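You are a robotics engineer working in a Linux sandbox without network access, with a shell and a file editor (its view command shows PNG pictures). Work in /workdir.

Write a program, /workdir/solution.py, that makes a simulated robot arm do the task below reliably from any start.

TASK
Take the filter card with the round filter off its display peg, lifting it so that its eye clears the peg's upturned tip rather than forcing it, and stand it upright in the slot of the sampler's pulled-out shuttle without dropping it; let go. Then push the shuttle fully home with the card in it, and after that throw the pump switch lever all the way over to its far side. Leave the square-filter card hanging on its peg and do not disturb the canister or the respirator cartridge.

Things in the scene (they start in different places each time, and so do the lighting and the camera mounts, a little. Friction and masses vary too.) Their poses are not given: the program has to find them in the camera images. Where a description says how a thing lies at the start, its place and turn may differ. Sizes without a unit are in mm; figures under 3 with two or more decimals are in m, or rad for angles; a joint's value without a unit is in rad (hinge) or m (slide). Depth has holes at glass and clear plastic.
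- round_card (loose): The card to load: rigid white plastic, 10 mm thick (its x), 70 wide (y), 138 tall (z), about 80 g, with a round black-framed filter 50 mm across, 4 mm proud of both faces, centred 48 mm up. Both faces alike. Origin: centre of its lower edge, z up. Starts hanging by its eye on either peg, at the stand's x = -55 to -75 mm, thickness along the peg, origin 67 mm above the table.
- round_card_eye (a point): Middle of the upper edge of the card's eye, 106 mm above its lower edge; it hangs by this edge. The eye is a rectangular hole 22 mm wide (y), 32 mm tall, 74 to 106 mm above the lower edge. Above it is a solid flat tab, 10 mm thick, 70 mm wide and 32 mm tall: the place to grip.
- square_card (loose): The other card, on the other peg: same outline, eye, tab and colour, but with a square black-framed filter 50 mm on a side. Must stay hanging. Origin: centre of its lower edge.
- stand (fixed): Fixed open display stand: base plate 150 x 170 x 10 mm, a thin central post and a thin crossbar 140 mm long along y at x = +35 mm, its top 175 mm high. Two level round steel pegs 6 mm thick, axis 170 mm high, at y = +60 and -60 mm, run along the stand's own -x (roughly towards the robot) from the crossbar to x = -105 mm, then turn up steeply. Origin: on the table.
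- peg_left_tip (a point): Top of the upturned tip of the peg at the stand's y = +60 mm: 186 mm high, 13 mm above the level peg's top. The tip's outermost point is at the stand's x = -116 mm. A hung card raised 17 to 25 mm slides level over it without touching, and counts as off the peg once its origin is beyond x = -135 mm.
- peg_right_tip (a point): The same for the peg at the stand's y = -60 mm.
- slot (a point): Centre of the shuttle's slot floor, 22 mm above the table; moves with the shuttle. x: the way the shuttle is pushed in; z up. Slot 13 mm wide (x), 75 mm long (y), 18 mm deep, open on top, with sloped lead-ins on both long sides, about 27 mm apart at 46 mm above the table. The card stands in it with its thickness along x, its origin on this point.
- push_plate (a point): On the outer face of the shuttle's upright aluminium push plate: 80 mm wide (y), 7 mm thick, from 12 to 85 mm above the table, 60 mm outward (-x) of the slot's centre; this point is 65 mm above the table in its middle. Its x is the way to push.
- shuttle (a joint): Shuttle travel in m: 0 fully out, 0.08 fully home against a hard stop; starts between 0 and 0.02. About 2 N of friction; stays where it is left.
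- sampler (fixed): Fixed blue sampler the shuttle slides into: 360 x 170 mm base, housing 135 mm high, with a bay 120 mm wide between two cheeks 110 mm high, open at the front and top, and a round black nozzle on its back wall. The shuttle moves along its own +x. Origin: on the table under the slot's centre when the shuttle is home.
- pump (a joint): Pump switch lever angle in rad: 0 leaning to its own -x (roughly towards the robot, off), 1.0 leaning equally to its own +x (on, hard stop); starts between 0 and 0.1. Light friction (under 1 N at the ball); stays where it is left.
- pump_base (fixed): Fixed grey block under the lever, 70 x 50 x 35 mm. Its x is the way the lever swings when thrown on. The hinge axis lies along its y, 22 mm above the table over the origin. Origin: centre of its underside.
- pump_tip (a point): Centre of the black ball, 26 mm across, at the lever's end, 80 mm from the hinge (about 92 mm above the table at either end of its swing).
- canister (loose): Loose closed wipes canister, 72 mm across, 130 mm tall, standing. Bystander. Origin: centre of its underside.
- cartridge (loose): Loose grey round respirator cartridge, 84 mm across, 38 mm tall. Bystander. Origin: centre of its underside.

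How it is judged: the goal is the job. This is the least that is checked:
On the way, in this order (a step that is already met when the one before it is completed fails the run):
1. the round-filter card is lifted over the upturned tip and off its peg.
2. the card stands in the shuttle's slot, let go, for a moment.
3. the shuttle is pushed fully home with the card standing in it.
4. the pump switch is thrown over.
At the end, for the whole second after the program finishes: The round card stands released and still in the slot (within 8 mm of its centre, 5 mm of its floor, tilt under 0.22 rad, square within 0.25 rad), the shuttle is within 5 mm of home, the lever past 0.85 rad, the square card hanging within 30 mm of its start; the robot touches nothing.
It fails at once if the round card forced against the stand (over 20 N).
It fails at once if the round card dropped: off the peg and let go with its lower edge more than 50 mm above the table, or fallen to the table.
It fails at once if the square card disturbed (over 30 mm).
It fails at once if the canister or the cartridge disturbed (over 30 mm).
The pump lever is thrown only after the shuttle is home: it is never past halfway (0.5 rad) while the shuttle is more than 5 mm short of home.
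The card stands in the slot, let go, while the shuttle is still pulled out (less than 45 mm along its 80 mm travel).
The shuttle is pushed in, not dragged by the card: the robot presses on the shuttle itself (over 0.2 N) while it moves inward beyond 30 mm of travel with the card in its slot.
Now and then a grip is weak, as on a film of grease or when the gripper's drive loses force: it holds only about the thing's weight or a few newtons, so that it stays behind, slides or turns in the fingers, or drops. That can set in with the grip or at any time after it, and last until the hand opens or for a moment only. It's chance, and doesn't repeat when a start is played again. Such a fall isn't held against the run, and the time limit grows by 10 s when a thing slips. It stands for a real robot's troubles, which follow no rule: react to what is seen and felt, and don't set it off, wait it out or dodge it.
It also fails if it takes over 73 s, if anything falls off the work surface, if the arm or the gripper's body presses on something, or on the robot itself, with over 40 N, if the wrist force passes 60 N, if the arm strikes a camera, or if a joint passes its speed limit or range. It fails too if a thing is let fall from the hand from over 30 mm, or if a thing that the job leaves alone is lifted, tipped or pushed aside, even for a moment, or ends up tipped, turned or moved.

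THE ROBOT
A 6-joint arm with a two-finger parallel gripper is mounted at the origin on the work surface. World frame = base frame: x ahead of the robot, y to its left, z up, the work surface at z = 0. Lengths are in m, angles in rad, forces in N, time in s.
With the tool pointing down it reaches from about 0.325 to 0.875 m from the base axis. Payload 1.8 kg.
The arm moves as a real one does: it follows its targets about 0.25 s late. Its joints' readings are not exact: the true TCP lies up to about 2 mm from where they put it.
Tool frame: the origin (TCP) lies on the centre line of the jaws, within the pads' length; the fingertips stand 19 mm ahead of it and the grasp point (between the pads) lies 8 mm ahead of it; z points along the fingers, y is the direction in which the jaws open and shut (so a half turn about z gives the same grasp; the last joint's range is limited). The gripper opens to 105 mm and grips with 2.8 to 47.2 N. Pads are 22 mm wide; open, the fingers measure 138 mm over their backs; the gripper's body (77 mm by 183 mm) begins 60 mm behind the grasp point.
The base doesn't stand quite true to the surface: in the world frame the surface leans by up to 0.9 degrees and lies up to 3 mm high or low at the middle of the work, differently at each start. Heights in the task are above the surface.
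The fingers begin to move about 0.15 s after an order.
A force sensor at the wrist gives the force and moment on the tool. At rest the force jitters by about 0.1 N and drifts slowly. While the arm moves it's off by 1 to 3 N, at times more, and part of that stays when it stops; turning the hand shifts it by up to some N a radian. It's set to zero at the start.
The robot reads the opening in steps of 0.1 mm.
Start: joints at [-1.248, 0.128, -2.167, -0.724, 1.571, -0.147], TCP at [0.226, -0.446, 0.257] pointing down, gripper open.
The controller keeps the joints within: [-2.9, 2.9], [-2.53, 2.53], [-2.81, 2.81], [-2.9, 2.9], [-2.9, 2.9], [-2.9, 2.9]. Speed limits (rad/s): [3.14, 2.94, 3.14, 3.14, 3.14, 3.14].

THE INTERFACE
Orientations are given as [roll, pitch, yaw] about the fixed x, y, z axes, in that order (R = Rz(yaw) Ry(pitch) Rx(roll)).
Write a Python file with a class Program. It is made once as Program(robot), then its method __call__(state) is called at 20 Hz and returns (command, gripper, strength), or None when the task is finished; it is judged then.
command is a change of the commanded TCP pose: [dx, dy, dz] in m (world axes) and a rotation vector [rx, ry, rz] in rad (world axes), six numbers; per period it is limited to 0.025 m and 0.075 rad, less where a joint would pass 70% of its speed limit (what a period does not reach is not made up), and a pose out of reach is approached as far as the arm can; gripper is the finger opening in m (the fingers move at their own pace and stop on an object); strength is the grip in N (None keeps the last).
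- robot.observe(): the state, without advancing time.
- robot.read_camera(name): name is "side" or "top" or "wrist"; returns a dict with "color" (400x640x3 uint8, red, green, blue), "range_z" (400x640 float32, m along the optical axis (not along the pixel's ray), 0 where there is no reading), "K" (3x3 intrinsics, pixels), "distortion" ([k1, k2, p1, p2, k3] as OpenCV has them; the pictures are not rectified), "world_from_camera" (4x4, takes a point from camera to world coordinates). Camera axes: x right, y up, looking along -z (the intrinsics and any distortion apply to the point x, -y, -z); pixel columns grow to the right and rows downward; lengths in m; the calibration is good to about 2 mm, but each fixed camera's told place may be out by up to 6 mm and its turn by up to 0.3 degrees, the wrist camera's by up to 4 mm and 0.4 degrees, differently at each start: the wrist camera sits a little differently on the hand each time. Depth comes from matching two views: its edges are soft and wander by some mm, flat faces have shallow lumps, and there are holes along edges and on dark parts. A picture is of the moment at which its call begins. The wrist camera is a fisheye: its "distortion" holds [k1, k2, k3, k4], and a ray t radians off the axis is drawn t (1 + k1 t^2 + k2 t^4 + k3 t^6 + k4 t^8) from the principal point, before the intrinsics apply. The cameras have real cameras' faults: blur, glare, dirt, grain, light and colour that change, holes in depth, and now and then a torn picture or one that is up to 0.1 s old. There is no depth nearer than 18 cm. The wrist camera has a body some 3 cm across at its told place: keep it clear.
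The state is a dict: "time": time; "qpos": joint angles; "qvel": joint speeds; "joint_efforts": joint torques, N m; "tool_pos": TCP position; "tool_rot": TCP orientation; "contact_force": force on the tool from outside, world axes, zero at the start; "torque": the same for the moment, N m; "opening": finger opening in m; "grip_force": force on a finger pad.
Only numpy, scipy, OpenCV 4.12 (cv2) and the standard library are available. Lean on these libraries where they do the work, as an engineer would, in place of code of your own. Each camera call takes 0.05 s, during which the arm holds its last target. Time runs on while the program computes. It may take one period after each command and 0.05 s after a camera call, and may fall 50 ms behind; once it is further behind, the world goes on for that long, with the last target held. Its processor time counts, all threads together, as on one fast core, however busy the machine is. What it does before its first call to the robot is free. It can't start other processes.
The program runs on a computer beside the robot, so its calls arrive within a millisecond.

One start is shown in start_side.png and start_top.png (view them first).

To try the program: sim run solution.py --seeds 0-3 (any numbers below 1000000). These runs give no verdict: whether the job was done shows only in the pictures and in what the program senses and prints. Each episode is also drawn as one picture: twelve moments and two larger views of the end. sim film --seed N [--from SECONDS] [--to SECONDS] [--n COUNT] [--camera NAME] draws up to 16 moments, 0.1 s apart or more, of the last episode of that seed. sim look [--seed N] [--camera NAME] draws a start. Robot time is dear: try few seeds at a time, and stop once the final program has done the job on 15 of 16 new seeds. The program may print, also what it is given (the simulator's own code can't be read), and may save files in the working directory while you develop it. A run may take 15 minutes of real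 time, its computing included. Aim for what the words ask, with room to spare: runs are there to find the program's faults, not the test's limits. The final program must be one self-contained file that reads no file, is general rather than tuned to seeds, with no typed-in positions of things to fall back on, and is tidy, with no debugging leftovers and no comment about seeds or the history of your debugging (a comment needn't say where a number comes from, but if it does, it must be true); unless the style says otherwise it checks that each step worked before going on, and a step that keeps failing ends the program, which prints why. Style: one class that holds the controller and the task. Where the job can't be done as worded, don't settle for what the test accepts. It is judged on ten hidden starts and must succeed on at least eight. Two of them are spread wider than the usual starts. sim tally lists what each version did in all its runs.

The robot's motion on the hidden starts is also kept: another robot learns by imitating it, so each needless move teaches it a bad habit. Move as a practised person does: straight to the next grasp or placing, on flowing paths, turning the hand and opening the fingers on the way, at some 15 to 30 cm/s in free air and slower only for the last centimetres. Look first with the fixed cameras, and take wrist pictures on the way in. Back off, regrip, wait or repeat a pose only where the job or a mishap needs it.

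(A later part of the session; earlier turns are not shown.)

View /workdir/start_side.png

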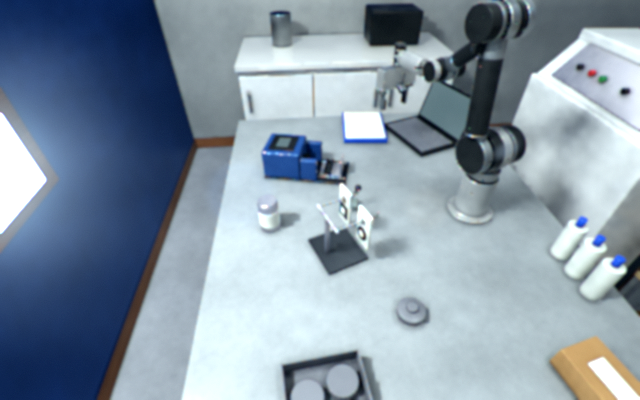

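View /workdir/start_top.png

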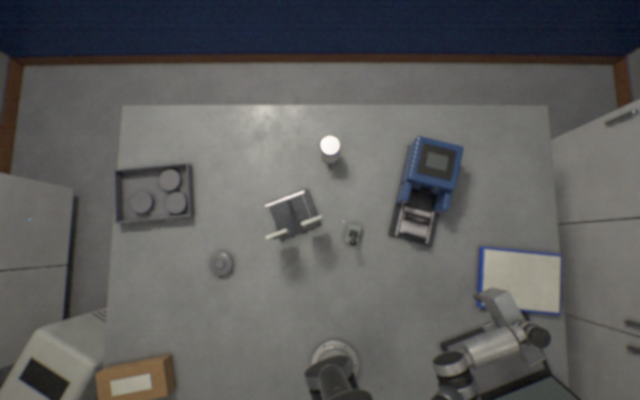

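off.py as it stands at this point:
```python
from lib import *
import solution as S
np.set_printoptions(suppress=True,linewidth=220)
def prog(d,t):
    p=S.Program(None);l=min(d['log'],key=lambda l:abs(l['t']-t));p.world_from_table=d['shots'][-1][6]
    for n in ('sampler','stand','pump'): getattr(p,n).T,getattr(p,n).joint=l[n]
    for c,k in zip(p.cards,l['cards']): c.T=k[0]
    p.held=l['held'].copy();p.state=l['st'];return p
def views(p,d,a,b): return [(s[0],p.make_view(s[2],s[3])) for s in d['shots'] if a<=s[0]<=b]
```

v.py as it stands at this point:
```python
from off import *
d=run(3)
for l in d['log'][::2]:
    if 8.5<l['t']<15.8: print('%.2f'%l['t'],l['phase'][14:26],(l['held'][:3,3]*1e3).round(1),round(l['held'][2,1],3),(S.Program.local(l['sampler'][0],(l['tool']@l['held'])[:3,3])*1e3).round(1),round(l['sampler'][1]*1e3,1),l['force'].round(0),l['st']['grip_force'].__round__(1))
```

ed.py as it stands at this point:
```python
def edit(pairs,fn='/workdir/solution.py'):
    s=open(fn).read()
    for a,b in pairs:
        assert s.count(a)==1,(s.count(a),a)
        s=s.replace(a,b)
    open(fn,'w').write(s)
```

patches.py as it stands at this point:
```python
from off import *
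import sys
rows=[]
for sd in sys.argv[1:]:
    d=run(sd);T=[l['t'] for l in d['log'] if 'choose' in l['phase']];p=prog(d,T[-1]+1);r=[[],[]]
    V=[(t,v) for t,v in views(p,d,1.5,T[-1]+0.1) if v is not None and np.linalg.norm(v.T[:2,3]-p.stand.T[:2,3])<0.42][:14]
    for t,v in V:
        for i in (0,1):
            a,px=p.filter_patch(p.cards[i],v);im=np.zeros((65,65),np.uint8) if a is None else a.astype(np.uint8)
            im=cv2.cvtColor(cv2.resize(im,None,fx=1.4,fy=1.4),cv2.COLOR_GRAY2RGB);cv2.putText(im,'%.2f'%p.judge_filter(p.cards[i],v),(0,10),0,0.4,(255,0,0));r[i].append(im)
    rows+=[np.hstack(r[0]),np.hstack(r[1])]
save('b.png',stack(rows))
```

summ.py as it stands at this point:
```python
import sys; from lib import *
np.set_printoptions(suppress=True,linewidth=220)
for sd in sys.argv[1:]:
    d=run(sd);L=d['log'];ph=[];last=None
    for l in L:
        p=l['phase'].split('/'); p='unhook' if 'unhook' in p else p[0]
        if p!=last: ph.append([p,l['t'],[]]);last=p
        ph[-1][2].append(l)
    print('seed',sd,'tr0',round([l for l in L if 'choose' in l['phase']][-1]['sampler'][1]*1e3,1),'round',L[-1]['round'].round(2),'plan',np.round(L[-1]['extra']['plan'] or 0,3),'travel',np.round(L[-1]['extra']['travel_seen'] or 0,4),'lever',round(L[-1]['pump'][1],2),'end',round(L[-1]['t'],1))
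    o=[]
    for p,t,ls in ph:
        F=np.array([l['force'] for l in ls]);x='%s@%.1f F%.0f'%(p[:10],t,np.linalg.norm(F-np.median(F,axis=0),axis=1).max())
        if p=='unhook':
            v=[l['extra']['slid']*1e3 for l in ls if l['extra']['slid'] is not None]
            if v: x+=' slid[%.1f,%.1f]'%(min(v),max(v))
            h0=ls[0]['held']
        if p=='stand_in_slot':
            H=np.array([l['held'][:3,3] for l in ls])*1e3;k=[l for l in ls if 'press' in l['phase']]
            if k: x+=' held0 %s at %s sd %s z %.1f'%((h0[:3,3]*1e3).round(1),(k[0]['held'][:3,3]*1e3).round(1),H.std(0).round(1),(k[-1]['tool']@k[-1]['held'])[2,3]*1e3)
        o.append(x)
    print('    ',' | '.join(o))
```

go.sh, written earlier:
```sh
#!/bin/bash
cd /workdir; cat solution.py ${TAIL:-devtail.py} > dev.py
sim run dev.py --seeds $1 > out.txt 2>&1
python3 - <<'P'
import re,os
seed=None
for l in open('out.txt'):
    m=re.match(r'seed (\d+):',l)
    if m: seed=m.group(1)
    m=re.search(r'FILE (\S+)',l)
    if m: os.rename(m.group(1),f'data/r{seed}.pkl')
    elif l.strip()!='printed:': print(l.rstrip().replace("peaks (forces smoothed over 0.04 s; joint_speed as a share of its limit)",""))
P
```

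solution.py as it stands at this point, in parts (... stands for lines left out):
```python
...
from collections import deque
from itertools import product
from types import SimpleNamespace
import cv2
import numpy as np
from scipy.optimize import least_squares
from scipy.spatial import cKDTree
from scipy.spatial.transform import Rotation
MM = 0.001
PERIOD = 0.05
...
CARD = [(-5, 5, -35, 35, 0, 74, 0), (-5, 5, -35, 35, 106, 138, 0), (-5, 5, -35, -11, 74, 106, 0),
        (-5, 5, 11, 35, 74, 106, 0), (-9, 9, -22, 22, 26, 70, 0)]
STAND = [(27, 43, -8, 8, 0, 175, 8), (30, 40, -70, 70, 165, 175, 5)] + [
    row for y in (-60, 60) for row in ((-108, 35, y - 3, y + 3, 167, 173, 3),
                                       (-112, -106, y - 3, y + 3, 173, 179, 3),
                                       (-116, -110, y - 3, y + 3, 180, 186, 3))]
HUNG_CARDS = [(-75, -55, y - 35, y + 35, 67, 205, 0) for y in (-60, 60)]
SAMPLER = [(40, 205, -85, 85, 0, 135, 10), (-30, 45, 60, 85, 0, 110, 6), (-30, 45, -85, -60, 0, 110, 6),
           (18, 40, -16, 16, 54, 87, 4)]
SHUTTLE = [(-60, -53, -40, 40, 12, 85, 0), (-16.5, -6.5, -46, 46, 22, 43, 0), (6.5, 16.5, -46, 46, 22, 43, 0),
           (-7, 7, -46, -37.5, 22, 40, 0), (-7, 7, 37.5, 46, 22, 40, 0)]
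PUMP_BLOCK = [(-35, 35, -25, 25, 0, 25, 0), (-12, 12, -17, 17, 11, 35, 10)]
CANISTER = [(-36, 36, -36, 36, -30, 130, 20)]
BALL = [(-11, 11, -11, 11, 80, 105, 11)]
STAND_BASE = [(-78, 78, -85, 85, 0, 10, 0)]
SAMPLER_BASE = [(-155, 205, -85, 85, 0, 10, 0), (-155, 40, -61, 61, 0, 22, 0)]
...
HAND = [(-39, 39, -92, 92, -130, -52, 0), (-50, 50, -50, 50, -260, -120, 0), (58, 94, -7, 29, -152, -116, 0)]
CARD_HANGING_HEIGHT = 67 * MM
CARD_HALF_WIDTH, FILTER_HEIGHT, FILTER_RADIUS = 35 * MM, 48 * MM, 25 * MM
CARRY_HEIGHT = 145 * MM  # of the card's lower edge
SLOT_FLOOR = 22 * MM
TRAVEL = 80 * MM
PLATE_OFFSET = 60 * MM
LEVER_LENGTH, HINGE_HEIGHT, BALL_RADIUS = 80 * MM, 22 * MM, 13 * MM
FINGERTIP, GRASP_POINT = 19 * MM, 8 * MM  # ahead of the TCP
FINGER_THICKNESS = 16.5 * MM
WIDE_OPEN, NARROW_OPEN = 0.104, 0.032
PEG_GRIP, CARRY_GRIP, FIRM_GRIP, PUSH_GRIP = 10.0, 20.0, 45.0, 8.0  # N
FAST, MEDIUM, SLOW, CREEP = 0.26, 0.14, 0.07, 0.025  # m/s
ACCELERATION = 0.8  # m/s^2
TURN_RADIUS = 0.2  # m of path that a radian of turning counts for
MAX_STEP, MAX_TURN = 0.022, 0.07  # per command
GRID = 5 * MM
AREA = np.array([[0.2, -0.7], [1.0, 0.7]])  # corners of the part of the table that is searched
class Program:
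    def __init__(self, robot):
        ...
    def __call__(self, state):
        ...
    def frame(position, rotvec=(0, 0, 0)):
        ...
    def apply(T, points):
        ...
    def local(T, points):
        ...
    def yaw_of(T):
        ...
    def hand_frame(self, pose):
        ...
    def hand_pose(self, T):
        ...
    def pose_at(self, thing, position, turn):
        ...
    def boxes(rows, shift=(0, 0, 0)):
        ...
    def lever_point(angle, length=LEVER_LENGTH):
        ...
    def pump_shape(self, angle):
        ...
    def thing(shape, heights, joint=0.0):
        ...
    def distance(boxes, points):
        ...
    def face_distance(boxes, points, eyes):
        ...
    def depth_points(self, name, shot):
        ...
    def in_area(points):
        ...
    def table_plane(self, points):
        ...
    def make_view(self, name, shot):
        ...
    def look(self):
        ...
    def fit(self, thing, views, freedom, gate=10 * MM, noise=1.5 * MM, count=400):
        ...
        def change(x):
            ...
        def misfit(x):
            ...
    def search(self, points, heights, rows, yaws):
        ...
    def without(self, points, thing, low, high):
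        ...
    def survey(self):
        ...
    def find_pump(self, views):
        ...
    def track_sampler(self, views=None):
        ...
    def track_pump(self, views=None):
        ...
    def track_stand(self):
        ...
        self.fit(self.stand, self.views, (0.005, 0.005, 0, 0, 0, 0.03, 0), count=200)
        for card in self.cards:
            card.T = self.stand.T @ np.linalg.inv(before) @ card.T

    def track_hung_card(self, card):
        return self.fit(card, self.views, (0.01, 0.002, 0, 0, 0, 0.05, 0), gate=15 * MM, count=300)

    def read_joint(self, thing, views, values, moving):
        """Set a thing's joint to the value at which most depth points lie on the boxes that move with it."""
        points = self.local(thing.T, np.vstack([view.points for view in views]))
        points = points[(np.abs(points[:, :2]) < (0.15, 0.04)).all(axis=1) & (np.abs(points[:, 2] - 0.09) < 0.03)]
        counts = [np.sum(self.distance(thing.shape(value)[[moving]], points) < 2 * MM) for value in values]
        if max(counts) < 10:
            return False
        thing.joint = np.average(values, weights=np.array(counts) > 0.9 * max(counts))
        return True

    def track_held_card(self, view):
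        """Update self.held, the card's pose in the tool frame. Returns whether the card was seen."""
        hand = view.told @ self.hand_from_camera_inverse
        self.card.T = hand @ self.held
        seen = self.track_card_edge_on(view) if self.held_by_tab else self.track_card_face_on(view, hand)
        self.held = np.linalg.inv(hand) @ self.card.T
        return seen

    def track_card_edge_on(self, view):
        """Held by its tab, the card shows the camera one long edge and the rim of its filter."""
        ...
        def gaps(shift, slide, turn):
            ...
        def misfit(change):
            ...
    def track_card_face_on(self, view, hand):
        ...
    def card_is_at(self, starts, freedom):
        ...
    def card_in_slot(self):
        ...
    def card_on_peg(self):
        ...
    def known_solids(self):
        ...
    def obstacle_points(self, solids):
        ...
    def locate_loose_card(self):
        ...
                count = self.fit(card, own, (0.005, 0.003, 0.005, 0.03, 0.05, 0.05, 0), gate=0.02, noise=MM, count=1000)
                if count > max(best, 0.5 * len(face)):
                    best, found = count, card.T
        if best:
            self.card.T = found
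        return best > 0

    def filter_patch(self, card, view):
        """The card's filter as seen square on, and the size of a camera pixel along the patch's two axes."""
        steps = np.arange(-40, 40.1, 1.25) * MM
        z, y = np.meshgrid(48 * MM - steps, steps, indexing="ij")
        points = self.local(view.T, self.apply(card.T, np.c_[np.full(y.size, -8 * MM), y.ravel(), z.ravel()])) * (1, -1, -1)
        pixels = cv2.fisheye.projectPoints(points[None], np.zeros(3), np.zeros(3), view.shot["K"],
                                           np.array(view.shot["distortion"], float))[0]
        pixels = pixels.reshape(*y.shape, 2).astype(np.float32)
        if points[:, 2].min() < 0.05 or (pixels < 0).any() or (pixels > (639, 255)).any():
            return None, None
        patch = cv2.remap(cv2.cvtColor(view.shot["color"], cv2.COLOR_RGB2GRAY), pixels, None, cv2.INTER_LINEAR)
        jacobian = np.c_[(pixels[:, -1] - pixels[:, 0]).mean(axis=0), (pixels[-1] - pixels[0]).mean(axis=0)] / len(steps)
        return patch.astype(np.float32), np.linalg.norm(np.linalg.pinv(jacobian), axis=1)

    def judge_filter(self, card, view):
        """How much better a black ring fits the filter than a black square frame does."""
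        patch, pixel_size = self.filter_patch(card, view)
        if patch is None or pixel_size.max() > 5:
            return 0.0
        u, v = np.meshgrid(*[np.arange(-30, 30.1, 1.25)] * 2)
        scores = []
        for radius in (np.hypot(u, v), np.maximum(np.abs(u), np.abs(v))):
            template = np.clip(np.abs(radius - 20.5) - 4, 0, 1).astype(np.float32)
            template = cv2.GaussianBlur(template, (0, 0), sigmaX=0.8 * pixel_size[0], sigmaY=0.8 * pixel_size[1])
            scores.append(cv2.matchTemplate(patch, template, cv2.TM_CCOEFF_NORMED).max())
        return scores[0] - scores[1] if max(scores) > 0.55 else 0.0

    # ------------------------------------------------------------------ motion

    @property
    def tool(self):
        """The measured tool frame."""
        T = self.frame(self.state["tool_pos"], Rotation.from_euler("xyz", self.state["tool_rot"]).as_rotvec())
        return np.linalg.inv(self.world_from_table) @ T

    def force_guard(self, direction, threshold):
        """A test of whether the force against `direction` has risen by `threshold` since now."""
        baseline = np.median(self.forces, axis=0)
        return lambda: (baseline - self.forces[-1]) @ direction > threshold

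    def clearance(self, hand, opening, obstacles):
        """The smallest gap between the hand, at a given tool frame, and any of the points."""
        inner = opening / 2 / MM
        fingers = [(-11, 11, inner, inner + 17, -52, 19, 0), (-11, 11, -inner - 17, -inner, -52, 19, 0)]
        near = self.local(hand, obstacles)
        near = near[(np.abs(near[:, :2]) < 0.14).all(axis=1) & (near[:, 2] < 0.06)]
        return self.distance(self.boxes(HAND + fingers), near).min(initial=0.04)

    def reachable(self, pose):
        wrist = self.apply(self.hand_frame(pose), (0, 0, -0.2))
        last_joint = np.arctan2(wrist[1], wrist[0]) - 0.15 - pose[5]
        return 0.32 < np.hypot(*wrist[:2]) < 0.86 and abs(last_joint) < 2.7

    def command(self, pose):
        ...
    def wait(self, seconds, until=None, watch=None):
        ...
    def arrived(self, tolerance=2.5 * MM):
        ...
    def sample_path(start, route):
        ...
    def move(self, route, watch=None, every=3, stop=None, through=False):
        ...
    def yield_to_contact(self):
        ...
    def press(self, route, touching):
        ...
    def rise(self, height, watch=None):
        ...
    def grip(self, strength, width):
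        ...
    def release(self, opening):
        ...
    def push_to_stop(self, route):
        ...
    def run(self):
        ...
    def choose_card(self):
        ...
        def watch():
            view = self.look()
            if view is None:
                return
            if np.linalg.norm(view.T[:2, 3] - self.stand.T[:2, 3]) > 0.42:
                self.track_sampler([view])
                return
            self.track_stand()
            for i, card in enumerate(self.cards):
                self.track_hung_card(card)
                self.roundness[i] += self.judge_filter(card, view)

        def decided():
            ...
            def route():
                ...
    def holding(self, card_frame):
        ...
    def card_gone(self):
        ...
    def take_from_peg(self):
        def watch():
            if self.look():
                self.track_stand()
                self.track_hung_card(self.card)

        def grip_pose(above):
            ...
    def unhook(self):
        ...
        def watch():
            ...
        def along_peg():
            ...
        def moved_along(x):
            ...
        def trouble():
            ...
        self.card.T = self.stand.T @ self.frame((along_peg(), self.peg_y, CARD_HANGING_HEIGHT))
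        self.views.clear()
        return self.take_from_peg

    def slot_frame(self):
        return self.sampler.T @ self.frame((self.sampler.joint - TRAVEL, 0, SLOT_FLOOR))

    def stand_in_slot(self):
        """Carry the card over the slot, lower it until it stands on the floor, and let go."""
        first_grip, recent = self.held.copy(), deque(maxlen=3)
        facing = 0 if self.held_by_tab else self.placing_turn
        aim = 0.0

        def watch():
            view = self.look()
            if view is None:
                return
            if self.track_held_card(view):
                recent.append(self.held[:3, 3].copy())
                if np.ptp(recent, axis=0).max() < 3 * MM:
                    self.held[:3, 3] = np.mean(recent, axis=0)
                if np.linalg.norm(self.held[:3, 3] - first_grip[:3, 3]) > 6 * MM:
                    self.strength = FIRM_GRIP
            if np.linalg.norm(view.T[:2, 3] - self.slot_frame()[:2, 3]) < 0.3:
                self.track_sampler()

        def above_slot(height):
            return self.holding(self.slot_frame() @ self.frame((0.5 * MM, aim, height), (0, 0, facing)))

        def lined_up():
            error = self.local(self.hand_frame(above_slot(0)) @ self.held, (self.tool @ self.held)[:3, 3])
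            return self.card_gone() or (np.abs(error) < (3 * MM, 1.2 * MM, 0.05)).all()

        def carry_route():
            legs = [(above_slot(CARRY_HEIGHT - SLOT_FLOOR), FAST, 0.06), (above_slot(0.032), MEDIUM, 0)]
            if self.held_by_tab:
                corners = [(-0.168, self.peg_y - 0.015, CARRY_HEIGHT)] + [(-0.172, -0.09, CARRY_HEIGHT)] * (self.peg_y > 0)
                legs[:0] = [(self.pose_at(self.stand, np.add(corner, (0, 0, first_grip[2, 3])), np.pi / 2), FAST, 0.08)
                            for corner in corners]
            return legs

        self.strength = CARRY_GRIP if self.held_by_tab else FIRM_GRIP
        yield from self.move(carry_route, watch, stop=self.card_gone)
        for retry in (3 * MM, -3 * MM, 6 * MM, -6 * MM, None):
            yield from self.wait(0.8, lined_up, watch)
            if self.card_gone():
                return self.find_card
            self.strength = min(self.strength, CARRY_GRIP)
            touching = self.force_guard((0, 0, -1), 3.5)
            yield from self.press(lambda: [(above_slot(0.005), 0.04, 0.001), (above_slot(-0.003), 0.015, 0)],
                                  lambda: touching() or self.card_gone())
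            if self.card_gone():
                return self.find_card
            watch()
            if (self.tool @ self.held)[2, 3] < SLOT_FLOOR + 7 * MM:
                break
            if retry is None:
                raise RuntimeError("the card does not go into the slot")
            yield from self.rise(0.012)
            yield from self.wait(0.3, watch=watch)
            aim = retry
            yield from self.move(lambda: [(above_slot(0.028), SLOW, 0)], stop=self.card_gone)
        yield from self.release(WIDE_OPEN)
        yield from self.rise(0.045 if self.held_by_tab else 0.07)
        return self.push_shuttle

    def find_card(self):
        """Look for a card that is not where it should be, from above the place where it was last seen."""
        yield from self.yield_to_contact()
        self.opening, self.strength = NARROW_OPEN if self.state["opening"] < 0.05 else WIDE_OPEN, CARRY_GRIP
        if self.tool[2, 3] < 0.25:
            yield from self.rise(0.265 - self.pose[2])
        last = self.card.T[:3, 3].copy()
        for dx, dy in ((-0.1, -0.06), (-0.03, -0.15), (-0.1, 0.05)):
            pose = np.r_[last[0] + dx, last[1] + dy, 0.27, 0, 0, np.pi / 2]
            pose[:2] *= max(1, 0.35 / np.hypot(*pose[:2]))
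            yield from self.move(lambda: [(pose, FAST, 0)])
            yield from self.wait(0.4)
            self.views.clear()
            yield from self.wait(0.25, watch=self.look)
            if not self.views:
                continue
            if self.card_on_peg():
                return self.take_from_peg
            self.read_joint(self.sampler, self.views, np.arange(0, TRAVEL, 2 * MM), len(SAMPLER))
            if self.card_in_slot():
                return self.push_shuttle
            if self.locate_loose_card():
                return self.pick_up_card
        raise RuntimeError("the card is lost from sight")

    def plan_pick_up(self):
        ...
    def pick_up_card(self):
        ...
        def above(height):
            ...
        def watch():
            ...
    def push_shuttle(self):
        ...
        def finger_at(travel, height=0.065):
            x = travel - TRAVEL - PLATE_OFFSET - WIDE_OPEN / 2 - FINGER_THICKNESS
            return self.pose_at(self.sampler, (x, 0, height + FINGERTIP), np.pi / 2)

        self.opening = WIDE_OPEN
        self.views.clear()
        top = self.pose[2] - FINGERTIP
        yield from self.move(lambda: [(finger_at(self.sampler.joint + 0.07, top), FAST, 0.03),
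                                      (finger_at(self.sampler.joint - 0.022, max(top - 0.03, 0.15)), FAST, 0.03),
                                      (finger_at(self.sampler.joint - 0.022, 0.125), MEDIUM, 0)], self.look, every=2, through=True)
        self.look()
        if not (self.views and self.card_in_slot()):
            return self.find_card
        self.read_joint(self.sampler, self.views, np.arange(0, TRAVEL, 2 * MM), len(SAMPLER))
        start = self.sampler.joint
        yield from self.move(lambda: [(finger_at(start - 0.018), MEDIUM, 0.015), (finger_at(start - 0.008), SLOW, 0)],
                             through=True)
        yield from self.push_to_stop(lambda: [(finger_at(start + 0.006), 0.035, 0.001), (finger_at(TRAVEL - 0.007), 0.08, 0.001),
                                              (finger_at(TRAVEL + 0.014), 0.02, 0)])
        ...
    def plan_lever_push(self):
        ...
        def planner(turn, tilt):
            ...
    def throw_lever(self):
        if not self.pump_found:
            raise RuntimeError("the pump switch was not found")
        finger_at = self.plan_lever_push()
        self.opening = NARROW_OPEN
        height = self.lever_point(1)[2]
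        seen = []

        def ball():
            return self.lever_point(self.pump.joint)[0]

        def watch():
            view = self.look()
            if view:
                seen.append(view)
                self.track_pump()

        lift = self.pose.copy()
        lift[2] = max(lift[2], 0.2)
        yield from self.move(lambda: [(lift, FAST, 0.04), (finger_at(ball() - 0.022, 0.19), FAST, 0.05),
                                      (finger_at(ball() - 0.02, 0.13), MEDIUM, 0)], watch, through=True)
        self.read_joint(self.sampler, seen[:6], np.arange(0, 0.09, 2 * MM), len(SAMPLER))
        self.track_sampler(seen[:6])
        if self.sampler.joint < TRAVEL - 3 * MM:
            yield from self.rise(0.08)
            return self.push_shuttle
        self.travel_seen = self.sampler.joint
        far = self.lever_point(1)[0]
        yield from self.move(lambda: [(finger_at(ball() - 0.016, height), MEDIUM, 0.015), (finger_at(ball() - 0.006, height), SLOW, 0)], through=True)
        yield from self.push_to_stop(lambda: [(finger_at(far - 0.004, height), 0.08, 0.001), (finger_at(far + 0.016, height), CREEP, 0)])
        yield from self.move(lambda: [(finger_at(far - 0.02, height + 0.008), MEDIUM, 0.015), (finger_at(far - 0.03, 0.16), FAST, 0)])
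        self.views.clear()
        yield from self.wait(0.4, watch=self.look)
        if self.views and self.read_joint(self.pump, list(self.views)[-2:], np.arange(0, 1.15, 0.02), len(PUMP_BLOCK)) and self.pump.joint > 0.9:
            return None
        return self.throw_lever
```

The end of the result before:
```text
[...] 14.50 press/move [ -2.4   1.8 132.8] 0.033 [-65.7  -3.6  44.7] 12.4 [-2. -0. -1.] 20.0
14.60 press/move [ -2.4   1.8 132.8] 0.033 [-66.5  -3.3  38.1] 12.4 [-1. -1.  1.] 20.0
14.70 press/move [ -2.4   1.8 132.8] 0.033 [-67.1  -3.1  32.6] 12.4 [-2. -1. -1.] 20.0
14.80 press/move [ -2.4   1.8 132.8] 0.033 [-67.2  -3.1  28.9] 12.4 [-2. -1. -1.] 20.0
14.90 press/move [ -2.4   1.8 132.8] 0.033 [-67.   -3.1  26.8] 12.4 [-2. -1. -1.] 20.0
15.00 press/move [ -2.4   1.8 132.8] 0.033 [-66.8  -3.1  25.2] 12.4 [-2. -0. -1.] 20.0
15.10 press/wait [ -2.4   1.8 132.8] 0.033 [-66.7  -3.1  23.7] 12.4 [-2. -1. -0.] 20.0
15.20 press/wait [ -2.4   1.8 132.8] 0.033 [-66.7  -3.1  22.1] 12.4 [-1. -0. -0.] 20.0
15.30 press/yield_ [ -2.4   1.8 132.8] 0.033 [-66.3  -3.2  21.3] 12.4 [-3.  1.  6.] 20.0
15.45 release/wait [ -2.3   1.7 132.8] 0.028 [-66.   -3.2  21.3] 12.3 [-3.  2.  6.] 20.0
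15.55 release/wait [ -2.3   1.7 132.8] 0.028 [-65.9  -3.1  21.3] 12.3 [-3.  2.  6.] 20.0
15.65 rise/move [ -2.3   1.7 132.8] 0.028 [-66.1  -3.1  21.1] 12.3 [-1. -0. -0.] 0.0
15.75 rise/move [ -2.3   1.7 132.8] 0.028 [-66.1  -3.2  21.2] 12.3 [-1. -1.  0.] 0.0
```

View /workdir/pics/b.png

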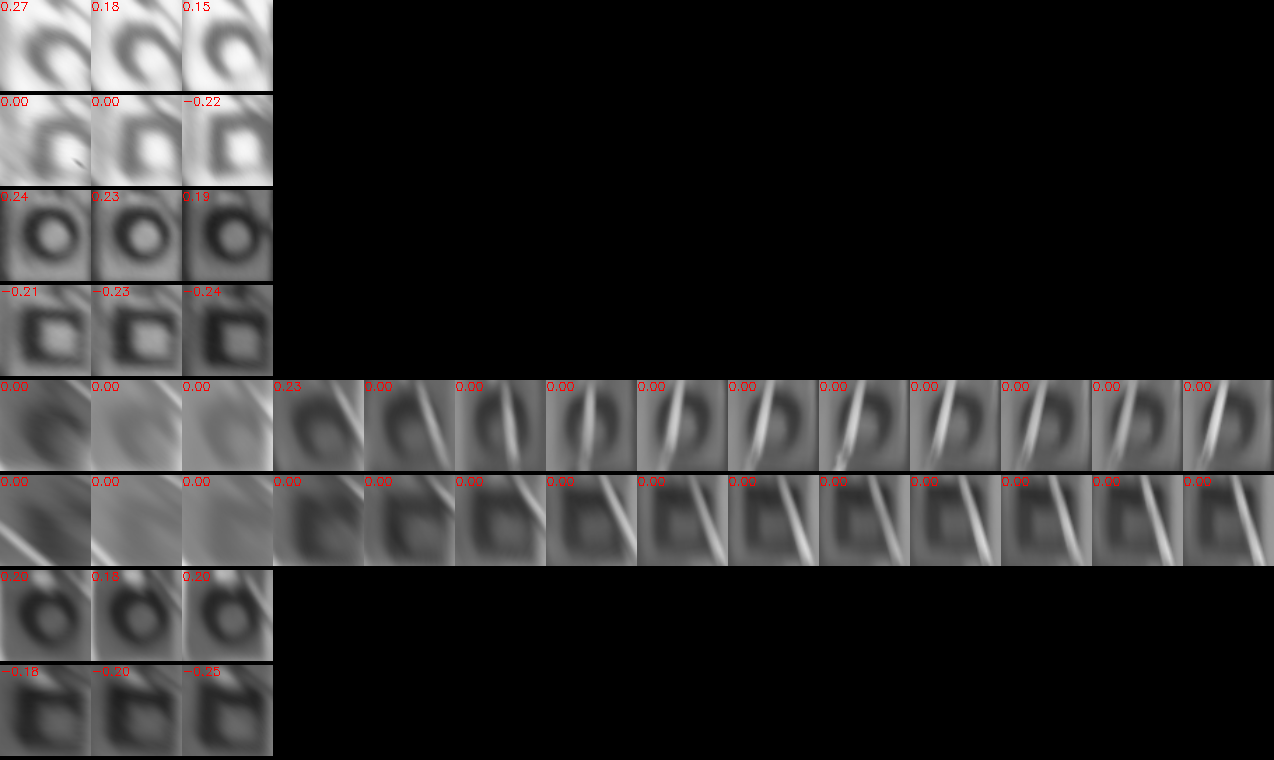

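```bash
cd /workdir; cat > v.py <<'E'
from off import *
for sd in range(4):
    d=run(sd);L=d['log']
    print(sd,'slid',[round(l['extra']['slid']*1e3,1) for l in L if 'unhook' in l['phase'] and l['extra']['slid'] is not None][::2])
    print('  lift',[(int(S.Program.local(l['stand'][0],l['tool'][:3,3])[0]*1e3),round((l['tool'][2,3]-[k for k in L if 'unhook' in k['phase']][0]['tool'][2,3])*1e3)) for l in L if 'unhook' in l['phase']])
    t0=[l['t'] for l in L if 'throw' in l['phase']][0];p=prog(d,t0+3);p.card=p.cards[0];o=[]
    for t,v in views(p,d,t0-4,99):
        p.views.clear();p.views.append(v);j=p.sampler.joint
        if t<t0: p.sampler.joint=[l for l in L if l['t']<t0-4][-1]['sampler'][1]
        if v and p.card_in_slot(): o.append((round(t-t0,1),round((np.linalg.inv(p.slot_frame())@p.card.T)[0,2],3)))
        p.sampler.joint=j
    print('  lean',' '.join('%.1f:%.3f'%x for x in o))
E
python3 v.py | sed 's/np.float64//g'
```

```text
0 slid [(0.8), (0.8), (0.8), (0.8), (1.1), (1.2), (0.6), (0.7), (1.2), (1.2)]
  lift [(-63, 0), (-63, 0), (-63, 0), (-63, 0), (-63, 0), (-64, 0), (-66, 0), (-67, 1), (-67, 5), (-66, 10), (-65, 14), (-65, 16), (-65, 19), (-65, 20), (-68, 22), (-72, 21), (-80, 20), (-84, 20), (-92, 20), (-96, 20), (-104, 20), (-108, 20), (-116, 20)]
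  lean -3.7:-0.032 -3.5:-0.023 -3.4:0.011 -3.2:0.009 -3.1:0.004 -2.9:-0.001 -2.8:0.001 0.1:-0.034 0.3:0.042 0.5:-0.029 0.8:0.042 0.9:-0.036 1.1:0.039 1.3:-0.016 1.5:0.042
1 slid [(-0.3), (-0.3), (-0.3), (-0.3), (-0.2), (-0.8), (0.2), (-0.1), (-0.3), (-0.0)]
  lift [(-64, 0), (-64, 0), (-64, 0), (-64, 0), (-64, 0), (-65, 0), (-66, 0), (-68, 1), (-67, 5), (-66, 10), (-65, 14), (-65, 16), (-65, 19), (-65, 20), (-68, 22), (-72, 21), (-80, 20), (-84, 20), (-92, 20), (-96, 20), (-104, 20), (-108, 20), (-116, 20)]
  lean -3.7:-0.024 -3.5:-0.027 -3.4:-0.005 -3.2:0.012 -3.1:0.001 -2.9:0.000 -2.8:0.002 -2.7:0.006 0.2:0.070 0.4:0.104 0.6:0.107 0.8:0.106 0.9:0.105 1.2:0.110 1.4:0.109
2 slid [(1.0), (1.0), (1.0), (1.0), (3.5), (3.6), (3.5), (3.7), (3.7), (3.3)]
  lift [(-69, 0), (-68, 0), (-68, 0), (-68, 0), (-69, 0), (-71, -1), (-73, 0), (-73, 3), (-72, 7), (-71, 12), (-70, 16), (-70, 18), (-70, 19), (-70, 20), (-72, 22), (-76, 21), (-84, 20), (-88, 20), (-96, 20), (-101, 20), (-109, 20), (-113, 20)]
  lean -3.7:-0.013 -3.5:-0.005 -3.4:-0.003 -3.2:0.003 -3.1:-0.002 -2.9:0.003 -2.8:0.005 0.1:-0.009 0.3:0.023 0.5:-0.009 0.8:-0.013 0.9:0.021 1.1:-0.014
3 slid [(1.0), (1.0), (1.0), (1.0), (0.7), (0.7), (1.2), (0.9), (0.9), (0.8)]
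  lift [(-59, 0), (-59, 0), (-59, 0), (-59, 0), (-59, 0), (-61, 0), (-63, 0), (-64, 2), (-64, 6), (-62, 10), (-61, 14), (-61, 17), (-61, 19), (-61, 20), (-64, 21), (-69, 20), (-77, 19), (-81, 20), (-88, 20), (-92, 20), (-100, 20), (-104, 20), (-112, 20)]
  lean -3.6:-0.040 -3.5:-0.002 -3.3:0.010 -3.2:0.005 -3.0:0.001 -2.9:0.000 -2.8:0.001 0.2:-0.015 0.4:0.012 0.6:-0.002 0.8:0.005 1.0:0.008
```

```bash
cd /workdir; cat > push.py <<'E'
from off import *
import sys
for sd in sys.argv[1:]:
    d=run(sd);L=d['log'];k=[i for i,l in enumerate(L) if 'push_shuttle/push_to' in l['phase']];L=L[k[0]-2:k[-1]+6]
    x=np.array([S.Program.local(L[0]['sampler'][0],l['tool'][:3,3])[0]*1e3+60+68.5+80 for l in L]);t=np.array([l['t'] for l in L])
    print(sd,round(L[0]['sampler'][1]*1e3,1),' '.join('%.0f/%.0f/%.1f'%(a,v,l['st']['grip_force']) for a,v,l in zip(x,np.gradient(x,t),L)))
E
python3 push.py 0 1 2 3
```

```text
0 10.0 -5/3/0.0 -5/3/0.0 -5/-3/0.0 -5/-8/0.0 -6/6/0.0 -5/39/0.0 -2/65/0.0 2/78/0.0 6/80/0.0 10/72/0.0 13/63/1.4 16/63/1.3 19/66/1.3 23/71/1.3 26/74/1.3 30/76/1.3 34/78/1.3 38/78/1.4 42/79/1.4 46/79/1.4 50/79/1.4 54/80/1.3 58/78/1.3 62/74/1.3 65/65/1.3 68/53/1.2 70/42/1.1 72/35/1.1 74/29/1.1 75/25/1.1 76/23/1.1 77/22/1.1 79/22/1.1 80/18/1.1 80/13/8.1 81/14/8.2 82/17/8.2 83/19/8.1 84/12/8.1 84/2/8.2 84/-0/8.2 84/0/8.1
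1 28.9 -4/54/0.0 -1/60/0.0 2/65/0.0 5/70/0.0 9/78/0.0 13/83/0.1 17/86/1.0 22/83/1.3 26/76/1.3 29/68/1.3 32/62/1.2 35/62/1.3 39/66/1.3 42/70/1.3 46/73/1.3 49/75/1.3 53/76/1.3 57/77/1.3 61/74/1.3 64/66/1.3 67/55/1.2 70/44/1.2 72/35/1.1 73/29/1.1 75/26/1.1 76/24/1.1 77/23/1.1 78/22/1.1 79/21/1.1 80/21/1.1 81/21/1.1 82/20/1.1 83/17/1.1 84/14/8.1 85/15/8.2 86/17/8.2 87/12/8.1 87/3/8.2 87/-0/8.2 87/-1/8.1
2 12.0 -5/1/0.0 -5/1/0.0 -5/-3/0.0 -6/-2/0.0 -6/12/0.0 -4/39/0.0 -2/66/0.0 2/81/0.0 6/82/0.0 10/78/0.0 14/70/0.0 17/67/1.4 21/71/1.3 24/73/1.3 28/75/1.4 32/76/1.4 36/77/1.3 40/78/1.3 44/79/1.3 48/79/1.3 52/80/1.4 55/79/1.4 59/76/1.4 63/70/1.3 66/59/1.2 69/47/1.2 71/38/1.1 73/31/1.1 74/26/1.1 75/24/1.1 77/23/1.1 78/22/1.1 79/22/1.1 80/19/1.1 81/14/6.2 81/12/8.2 82/15/8.1 83/17/8.1 84/11/8.1 84/3/8.2 84/0/8.1 84/-0/8.1
3 12.0 -4/3/0.0 -4/-2/0.0 -4/-12/0.0 -5/-6/0.0 -5/24/0.0 -3/54/0.0 1/73/0.0 5/84/0.0 9/82/0.0 13/65/0.0 16/55/1.3 18/60/1.3 22/66/1.3 25/71/1.3 29/74/1.3 32/75/1.4 36/77/1.4 40/78/1.4 44/79/1.3 48/79/1.3 52/79/1.4 56/79/1.4 60/77/1.3 64/69/1.3 67/58/1.2 69/47/1.2 71/37/1.2 73/31/1.1 74/27/1.1 76/24/1.1 77/23/1.1 78/21/1.1 79/21/1.1 80/20/1.1 81/16/6.3 82/14/8.2 82/16/8.2 83/18/8.2 84/12/8.1 84/3/8.2 84/-0/8.2 84/-0/8.1
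```

```bash
cd /workdir; python3 - <<'E'
from ed import edit
s=open('solution.py').read()
a=s.index("    def filter_patch(");b=s.index("    # ------------------------------------------------------------------ motion")
s=s[:a]+'''    def judge_filter(self, card, view):
        """How much better a black ring matches the card's filter than a black square frame does."""
        cell, face = 1.25 * MM, -8 * MM
        down, across = np.mgrid[-24:25, -24:25] * cell
        grid = np.c_[np.full(down.size, face), across.ravel(), FILTER_HEIGHT - down.ravel()]
        rays = self.local(view.T, self.apply(card.T, grid)) * (1, -1, -1)
        pixels = cv2.fisheye.projectPoints(rays[None], np.zeros(3), np.zeros(3), view.shot["K"],
                                           np.array(view.shot["distortion"], float))[0].reshape(49, 49, 2)
        eye = self.local(card.T, view.T[:3, 3])
        if eye[0] > -0.07 or rays[:, 2].min() < 0.05 or (pixels < 0).any() or (pixels > (639, 255)).any():
            return 0.0
        pixels_per_cell = np.c_[pixels[24, 25] - pixels[24, 24], pixels[25, 24] - pixels[24, 24]]
        if np.linalg.norm(pixels_per_cell, -2) < 0.17:
            return 0.0
        grey = cv2.cvtColor(view.shot["color"], cv2.COLOR_RGB2GRAY).astype(np.float32)
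        patch = cv2.remap(grey, pixels.astype(np.float32), None, cv2.INTER_LINEAR)

        # The peg sticks out in front of the filter: leave out the strip that it hides.
        peg_y = np.copysign(0.06, self.local(self.stand.T, card.T[:3, 3])[1])
        peg = self.local(card.T, self.apply(self.stand.T, [(x * MM, peg_y, z * MM) for x, z in ((-60, 170), (-105, 170), (-114, 186))]))
        shadow = eye + (peg - eye) * (face - eye[0]) / (peg[:, :1] - eye[0])
        mask = np.ones(patch.shape, np.uint8)
        cv2.polylines(mask, [np.int32(np.c_[shadow[:, 1], FILTER_HEIGHT - shadow[:, 2]] / cell + 24.5)], False, 0, 9)

        offsets = np.mgrid[-10:11, -10:11][::-1].reshape(2, -1)
        blur = np.exp(-0.5 * ((pixels_per_cell @ offsets / 0.8) ** 2).sum(axis=0)).reshape(21, 21)
        down, across = np.mgrid[-32:33, -32:33] * cell / MM
        scores = []
        for radius in (np.hypot(down, across), np.maximum(np.abs(down), np.abs(across))):
            ideal = cv2.filter2D(np.clip(np.abs(radius - 20.5) - 4, 0, 1).astype(np.float32), -1, blur / blur.sum())
            scores.append(np.nan_to_num(cv2.matchTemplate(ideal, patch, cv2.TM_CCOEFF_NORMED, mask=mask)).max())
        return scores[0] - scores[1] if max(scores) > 0.65 else 0.0

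'''+s[b:]
a=s.index("    def read_joint(");b=s.index("    def track_held_card")
s=s[:a]+'''    def read_joint(self, thing, views, values, moving):
        """Set a thing's joint to the value that puts its box number `moving` where something of that height is seen."""
        points = self.local(thing.T, np.vstack([view.points for view in views]))
        points = points[(np.abs(points - (0, 0, 0.1)) < (0.15, 0.04, 0.05)).all(axis=1)]
        counts = []
        for value in values:
            box = thing.shape(value)[[moving]]
            counts.append(np.sum(np.abs(self.distance(box, points)) < 2 * MM)
                          - np.sum(np.abs(self.distance(box, points - (0, 0, 0.04))) < 2 * MM) * 2 * (thing is self.sampler and 0)
                          - 2 * np.sum((self.distance(box, points - (0, 0, 0.04)) < 2 * MM) & (self.distance(box, points) > 0.012)))
        if max(counts) >= 10:
            thing.joint = values[np.argmax(counts)]
        return max(counts) >= 10

'''+s[b:]
a=s.index("    def stand_in_slot(");b=s.index("    def find_card")
s=s[:a]+'''    def stand_in_slot(self):
        """Carry the card over the slot, lower it until it stands on the floor, and let go."""
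        first_grip, recent = self.held.copy(), deque(maxlen=4)
        facing = 0 if self.held_by_tab else self.placing_turn
        aim = 0.0

        def watch():
            view, before = self.look(), self.held.copy()
            if view is None:
                return
            if self.track_held_card(view):
                # Average out the noise, but follow a real slip at once.
                recent.append(self.held[:3, 3].copy())
                if np.ptp(recent, axis=0).max() < 2.5 * MM:
                    self.held[:3, 3] = np.mean(recent, axis=0)
                if self.held[:3, 2] @ before[:3, 2] > np.cos(0.045):
                    self.held[:3, :3] = before[:3, :3]
                if np.linalg.norm(self.held[:3, 3] - first_grip[:3, 3]) > 6 * MM:
                    self.strength = FIRM_GRIP
            if np.linalg.norm(view.T[:2, 3] - self.slot_frame()[:2, 3]) < 0.3:
                self.track_sampler()

        def above_slot(height):
            return self.holding(self.slot_frame() @ self.frame((0, aim, height), (0, 0, facing)))

        def offset():
            return self.local(self.slot_frame(), (self.tool @ self.held)[:3, 3]) - (0, aim, 0)

        def lined_up():
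            return (np.abs(offset()[:2]) < (5 * MM, 1.5 * MM)).all()

        def carry_route():
            legs = [(above_slot(CARRY_HEIGHT - SLOT_FLOOR), FAST, 0.04), (above_slot(0.06), MEDIUM, 0.001),
                    (above_slot(0.035), SLOW, 0.001), (above_slot(0.022), 0.04, 0)]
            if self.held_by_tab:
                corners = [(-0.168, self.peg_y - 0.015)] + [(-0.172, -0.09)] * (self.peg_y > 0)
                legs[:0] = [(self.pose_at(self.stand, (x, y, CARRY_HEIGHT + first_grip[2, 3]), np.pi / 2), FAST, 0.08)
                            for x, y in corners]
            return legs

        self.strength = CARRY_GRIP if self.held_by_tab else FIRM_GRIP
        yield from self.move(carry_route, watch, stop=self.card_gone, through=True)
        speed, side = 0.035, 0
        for next_aim in (2 * MM, -2.5 * MM, 5.5 * MM, -6 * MM, None):
            if not (lined_up() or self.card_gone()):
                yield from self.move(lambda: [(above_slot(0.023), SLOW, 0)])
                yield from self.wait(1.0, lambda: lined_up() or self.card_gone(), watch)
                speed = 0.02
            if self.card_gone():
                return self.find_card
            self.strength = min(self.strength, CARRY_GRIP)
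            touching = self.force_guard((0, 0, -1), 3.5)
            yield from self.press(lambda: [(above_slot(0.003), speed, 0.001), (above_slot(-0.0035), 0.015, 0)],
                                  lambda: touching() or self.card_gone())
            if self.card_gone():
                return self.find_card
            watch()
            if offset()[2] < 7 * MM:
                break
            if next_aim is None:
                raise RuntimeError("the card does not go into the slot")
            side = side or -np.sign(offset()[1])
            yield from self.rise(0.01)
            aim, speed = side * next_aim, 0.02
            yield from self.move(lambda: [(above_slot(0.028), SLOW, 0)], watch, stop=self.card_gone)
            yield from self.wait(0.3, watch=watch)
        yield from self.release(WIDE_OPEN)
        yield from self.rise(0.04 if self.held_by_tab else 0.07)
        return self.push_shuttle

'''+s[b:]
open('solution.py','w').write(s)
edit([("""            counts.append(np.sum(np.abs(self.distance(box, points)) < 2 * MM)
                          - np.sum(np.abs(self.distance(box, points - (0, 0, 0.04))) < 2 * MM) * 2 * (thing is self.sampler and 0)
                          - 2 * np.sum((self.distance(box, points - (0, 0, 0.04)) < 2 * MM) & (self.distance(box, points) > 0.012)))
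""","""            gap = self.distance(box, points)
            overhead = (self.distance(box, points - (0, 0, 0.04)) < 2 * MM) & (gap > 0.012)
            counts.append(np.sum(np.abs(gap) < 2 * MM) - 2 * np.sum(overhead))
"""),
("""        self.read_joint(self.sampler, self.views, np.arange(0, TRAVEL, 2 * MM), len(SAMPLER))
        start = self.sampler.joint
        yield from self.move(lambda: [(finger_at(start - 0.018), MEDIUM, 0.015), (finger_at(start - 0.008), SLOW, 0)],
                             through=True)
        yield from self.push_to_stop(lambda: [(finger_at(start + 0.006), 0.035, 0.001), (finger_at(TRAVEL - 0.007), 0.08, 0.001),
                                              (finger_at(TRAVEL + 0.014), 0.02, 0)])
""","""        # A gentle first touch and a gentle arrival keep the card from rocking in its slot.
        start = self.sampler.joint
        route = [(finger_at(start - 0.012), MEDIUM, 0.012), (finger_at(start + 0.013), 0.028, 0.001),
                 (finger_at(start + 0.02), 0.05, 0.001), (finger_at(TRAVEL - 0.007), SLOW, 0.001)]
        yield from self.push_to_stop(lambda: route[:4 if start < 0.05 else 1] + [(finger_at(TRAVEL + 0.014), 0.02, 0)])
"""),
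("""        self.look()
        if not (self.views and self.card_in_slot()):
""","""        self.look()
        self.track_sampler()
        if not (self.views and self.card_in_slot()):
"""),
("""        if self.views and self.read_joint(self.pump, list(self.views)[-2:], np.arange(0, 1.15, 0.02), len(PUMP_BLOCK)) and self.pump.joint > 0.9:
            return None
        return self.throw_lever""","""        if self.views and self.read_joint(self.pump, list(self.views)[-2:], np.arange(0, 1.15, 0.04), len(PUMP_BLOCK)):
            self.track_pump()
        return None if self.pump.joint > 0.92 else self.throw_lever"""),
])
E
cat > patches.py <<'E'
from off import *
import sys
for sd in sys.argv[1:]:
    d=run(sd);T=[l['t'] for l in d['log'] if 'choose' in l['phase']];p=prog(d,T[-1]+1)
    V=[(t,v) for t,v in views(p,d,1.5,T[-1]+0.8) if v is not None and np.linalg.norm(v.T[:2,3]-p.stand.T[:2,3])<0.42][:14]
    print(sd,' '.join('%.2f/%.2f'%tuple(p.judge_filter(c,v) for c in p.cards) for t,v in V))
E
python3 patches.py 0 1 2 3
cat devtail.py > hovertail.py; cat >> hovertail.py <<'E'
    def throw_lever(s):
        p=s.pose_at(s.sampler,(-0.13,0,0.19),np.pi/2)
        yield from s.move(lambda:[(p,0.2,0)])
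        o=[]
        for i in range(45):
            yield s.command(s.pose)
            s.views.clear(); s.look(); s.sampler.joint=0.08
            if s.card_in_slot(): o.append('%.3f'%(np.linalg.inv(s.slot_frame())@s.card.T)[0,2])
        print(' '.join(o))
E
TAIL=hovertail.py ./go.sh 2-3; python3 push.py 2 3; python3 summ.py 2 3
```

```text
0 0.00/0.00 0.06/0.00 0.07/-0.17 0.14/-0.16 0.28/-0.09 0.00/-0.08
1 0.18/-0.17 0.20/-0.19 0.18/-0.20 0.26/-0.19 0.21/-0.20 0.29/-0.20
2 0.00/0.00 0.00/0.00 0.00/0.00 0.00/0.00 0.00/0.00 0.14/0.00 0.19/0.00 0.14/0.00 0.15/0.00 0.13/0.00 0.14/0.00 0.15/-0.14 0.14/-0.14 0.17/-0.15
3 0.17/0.00 0.17/0.00 0.19/0.00 0.21/0.00 0.14/0.00 0.24/0.00
seed 2: ran (23.5 s, 0.15 s of it while the program computed)
  : {'wrist_N': 19.01, 'joint_speed': 0.23}
    0.005 0.000 0.002 0.009 0.001 -0.002 0.005 0.007 -0.006 0.008 0.005 0.003 0.001 0.000 0.001 0.004 0.007 -0.005 -0.006 -0.002 0.004 0.004 0.005 0.006 0.004 0.007 0.015 0.002 0.003 0.006 0.003 -0.004 -0.001 0.003 0.003 0.002 0.003 0.006 0.003 0.001 0.001 -0.001 -0.001 0.003 0.006
seed 3: ran (22.44 s, 0.14 s of it while the program computed)
  : {'wrist_N': 21.8, 'joint_speed': 0.24}
    -0.002 -0.001 -0.001 0.003 0.008 0.007 0.007 -0.003 0.006 0.004 0.006 0.000 0.006 0.004 -0.001 0.006 0.008 0.004 0.005 0.006 0.003 0.001 0.001 0.005 0.005 0.012 0.008 0.000 0.004 0.002 0.006 0.002 -0.001 0.003 0.005 0.007 0.004 0.004 0.004 -0.001 0.002 0.003 0.002 0.003 0.000
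seed 2 drawn, picture: /workdir/pics/film_31_2.png
seed 3 drawn, picture: /workdir/pics/film_31_3.png
2 run
2 13.3 37/-185/0.0 19/-167/0.0 11/-138/0.0 1/-70/0.0 -2/-47/0.0 -4/-28/0.0 -5/-12/0.0 -5/-4/0.0 -5/-1/0.0 -5/1/0.0 -5/4/0.0 -5/2/0.0 -5/-1/0.0 -5/4/0.0 -4/18/0.0 -3/35/0.0 -1/48/0.0 2/50/0.0 4/47/0.0 6/43/0.0 8/40/0.0 10/38/0.0 12/36/0.0 14/34/0.0 16/31/1.2 17/30/1.1 19/30/1.1 20/30/1.2 22/29/1.1 23/28/1.1 24/28/1.2 26/32/1.2 28/36/1.2 29/41/1.2 32/48/1.3 34/54/1.2 37/60/1.3 40/63/1.3 43/66/1.3 47/67/1.3 50/68/1.3 54/69/1.3 57/69/1.3 60/68/1.3 64/63/1.3 67/55/1.2 69/45/1.1 71/36/1.2 73/30/1.1 74/25/1.1 75/23/1.1 77/22/1.1 78/22/1.1 79/21/1.1 80/19/1.1 81/14/5.9 81/12/8.2 82/14/8.1 83/17/8.1 84/11/8.1 84/2/8.2 84/0/8.1 84/0/8.1
3 13.0 39/-184/0.0 21/-167/0.0 13/-138/0.0 3/-66/0.0 0/-44/0.0 -1/-26/0.0 -2/-9/0.0 -2/-4/0.0 -3/-1/0.0 -2/5/0.0 -2/6/0.0 -2/-1/0.0 -2/-10/0.0 -3/-4/0.0 -3/20/0.0 -1/39/0.0 1/43/0.0 3/41/0.0 5/38/0.0 7/36/0.0 9/37/0.0 11/38/0.0 13/38/0.0 15/33/1.2 16/31/1.2 18/29/1.1 19/26/1.1 20/25/1.1 22/25/1.1 23/25/1.2 24/27/1.2 26/31/1.2 27/37/1.2 29/42/1.2 32/49/1.2 34/55/1.3 37/60/1.3 40/64/1.3 43/66/1.3 47/67/1.3 50/68/1.3 54/69/1.3 57/69/1.3 60/68/1.3 64/64/1.3 67/55/1.2 69/44/1.1 71/35/1.2 73/30/1.1 74/26/1.1 75/23/1.1 77/22/1.1 78/21/1.1 79/21/1.1 80/21/1.1 81/17/1.1 81/13/8.2 82/15/8.2 83/17/8.2 84/12/8.1 84/2/8.2 84/-0/8.2 84/-0/8.1
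seed 2 tr0 14.7 round [ 0.76 -0.08] plan 0 travel 0 lever 0.05 end 22.0
     choose_car@0.0 F3 | take_from_@3.6 F2 | unhook@5.5 F7 slid[0.5,1.1] | stand_in_s@7.0 F7 held0 [ -0.3  -0.  134. ] at [  0.1   0.5 134.7] sd [0.3 0.3 0.5] z 21.0 | push_shutt@12.7 F18 | throw_leve@16.9 F2 | @22.0 F0
seed 3 tr0 13.6 round [ 0.6  -0.38] plan 0 travel 0 lever 0.05 end 20.9
     choose_car@0.0 F3 | take_from_@2.6 F3 | unhook@4.9 F7 slid[-0.0,1.0] | stand_in_s@6.4 F7 held0 [  0.4  -0.  134.2] at [  1.8   0.3 133.2] sd [0.2 0.2 0.9] z 20.9 | push_shutt@11.6 F18 | throw_leve@15.9 F2 | @20.9 F0
```

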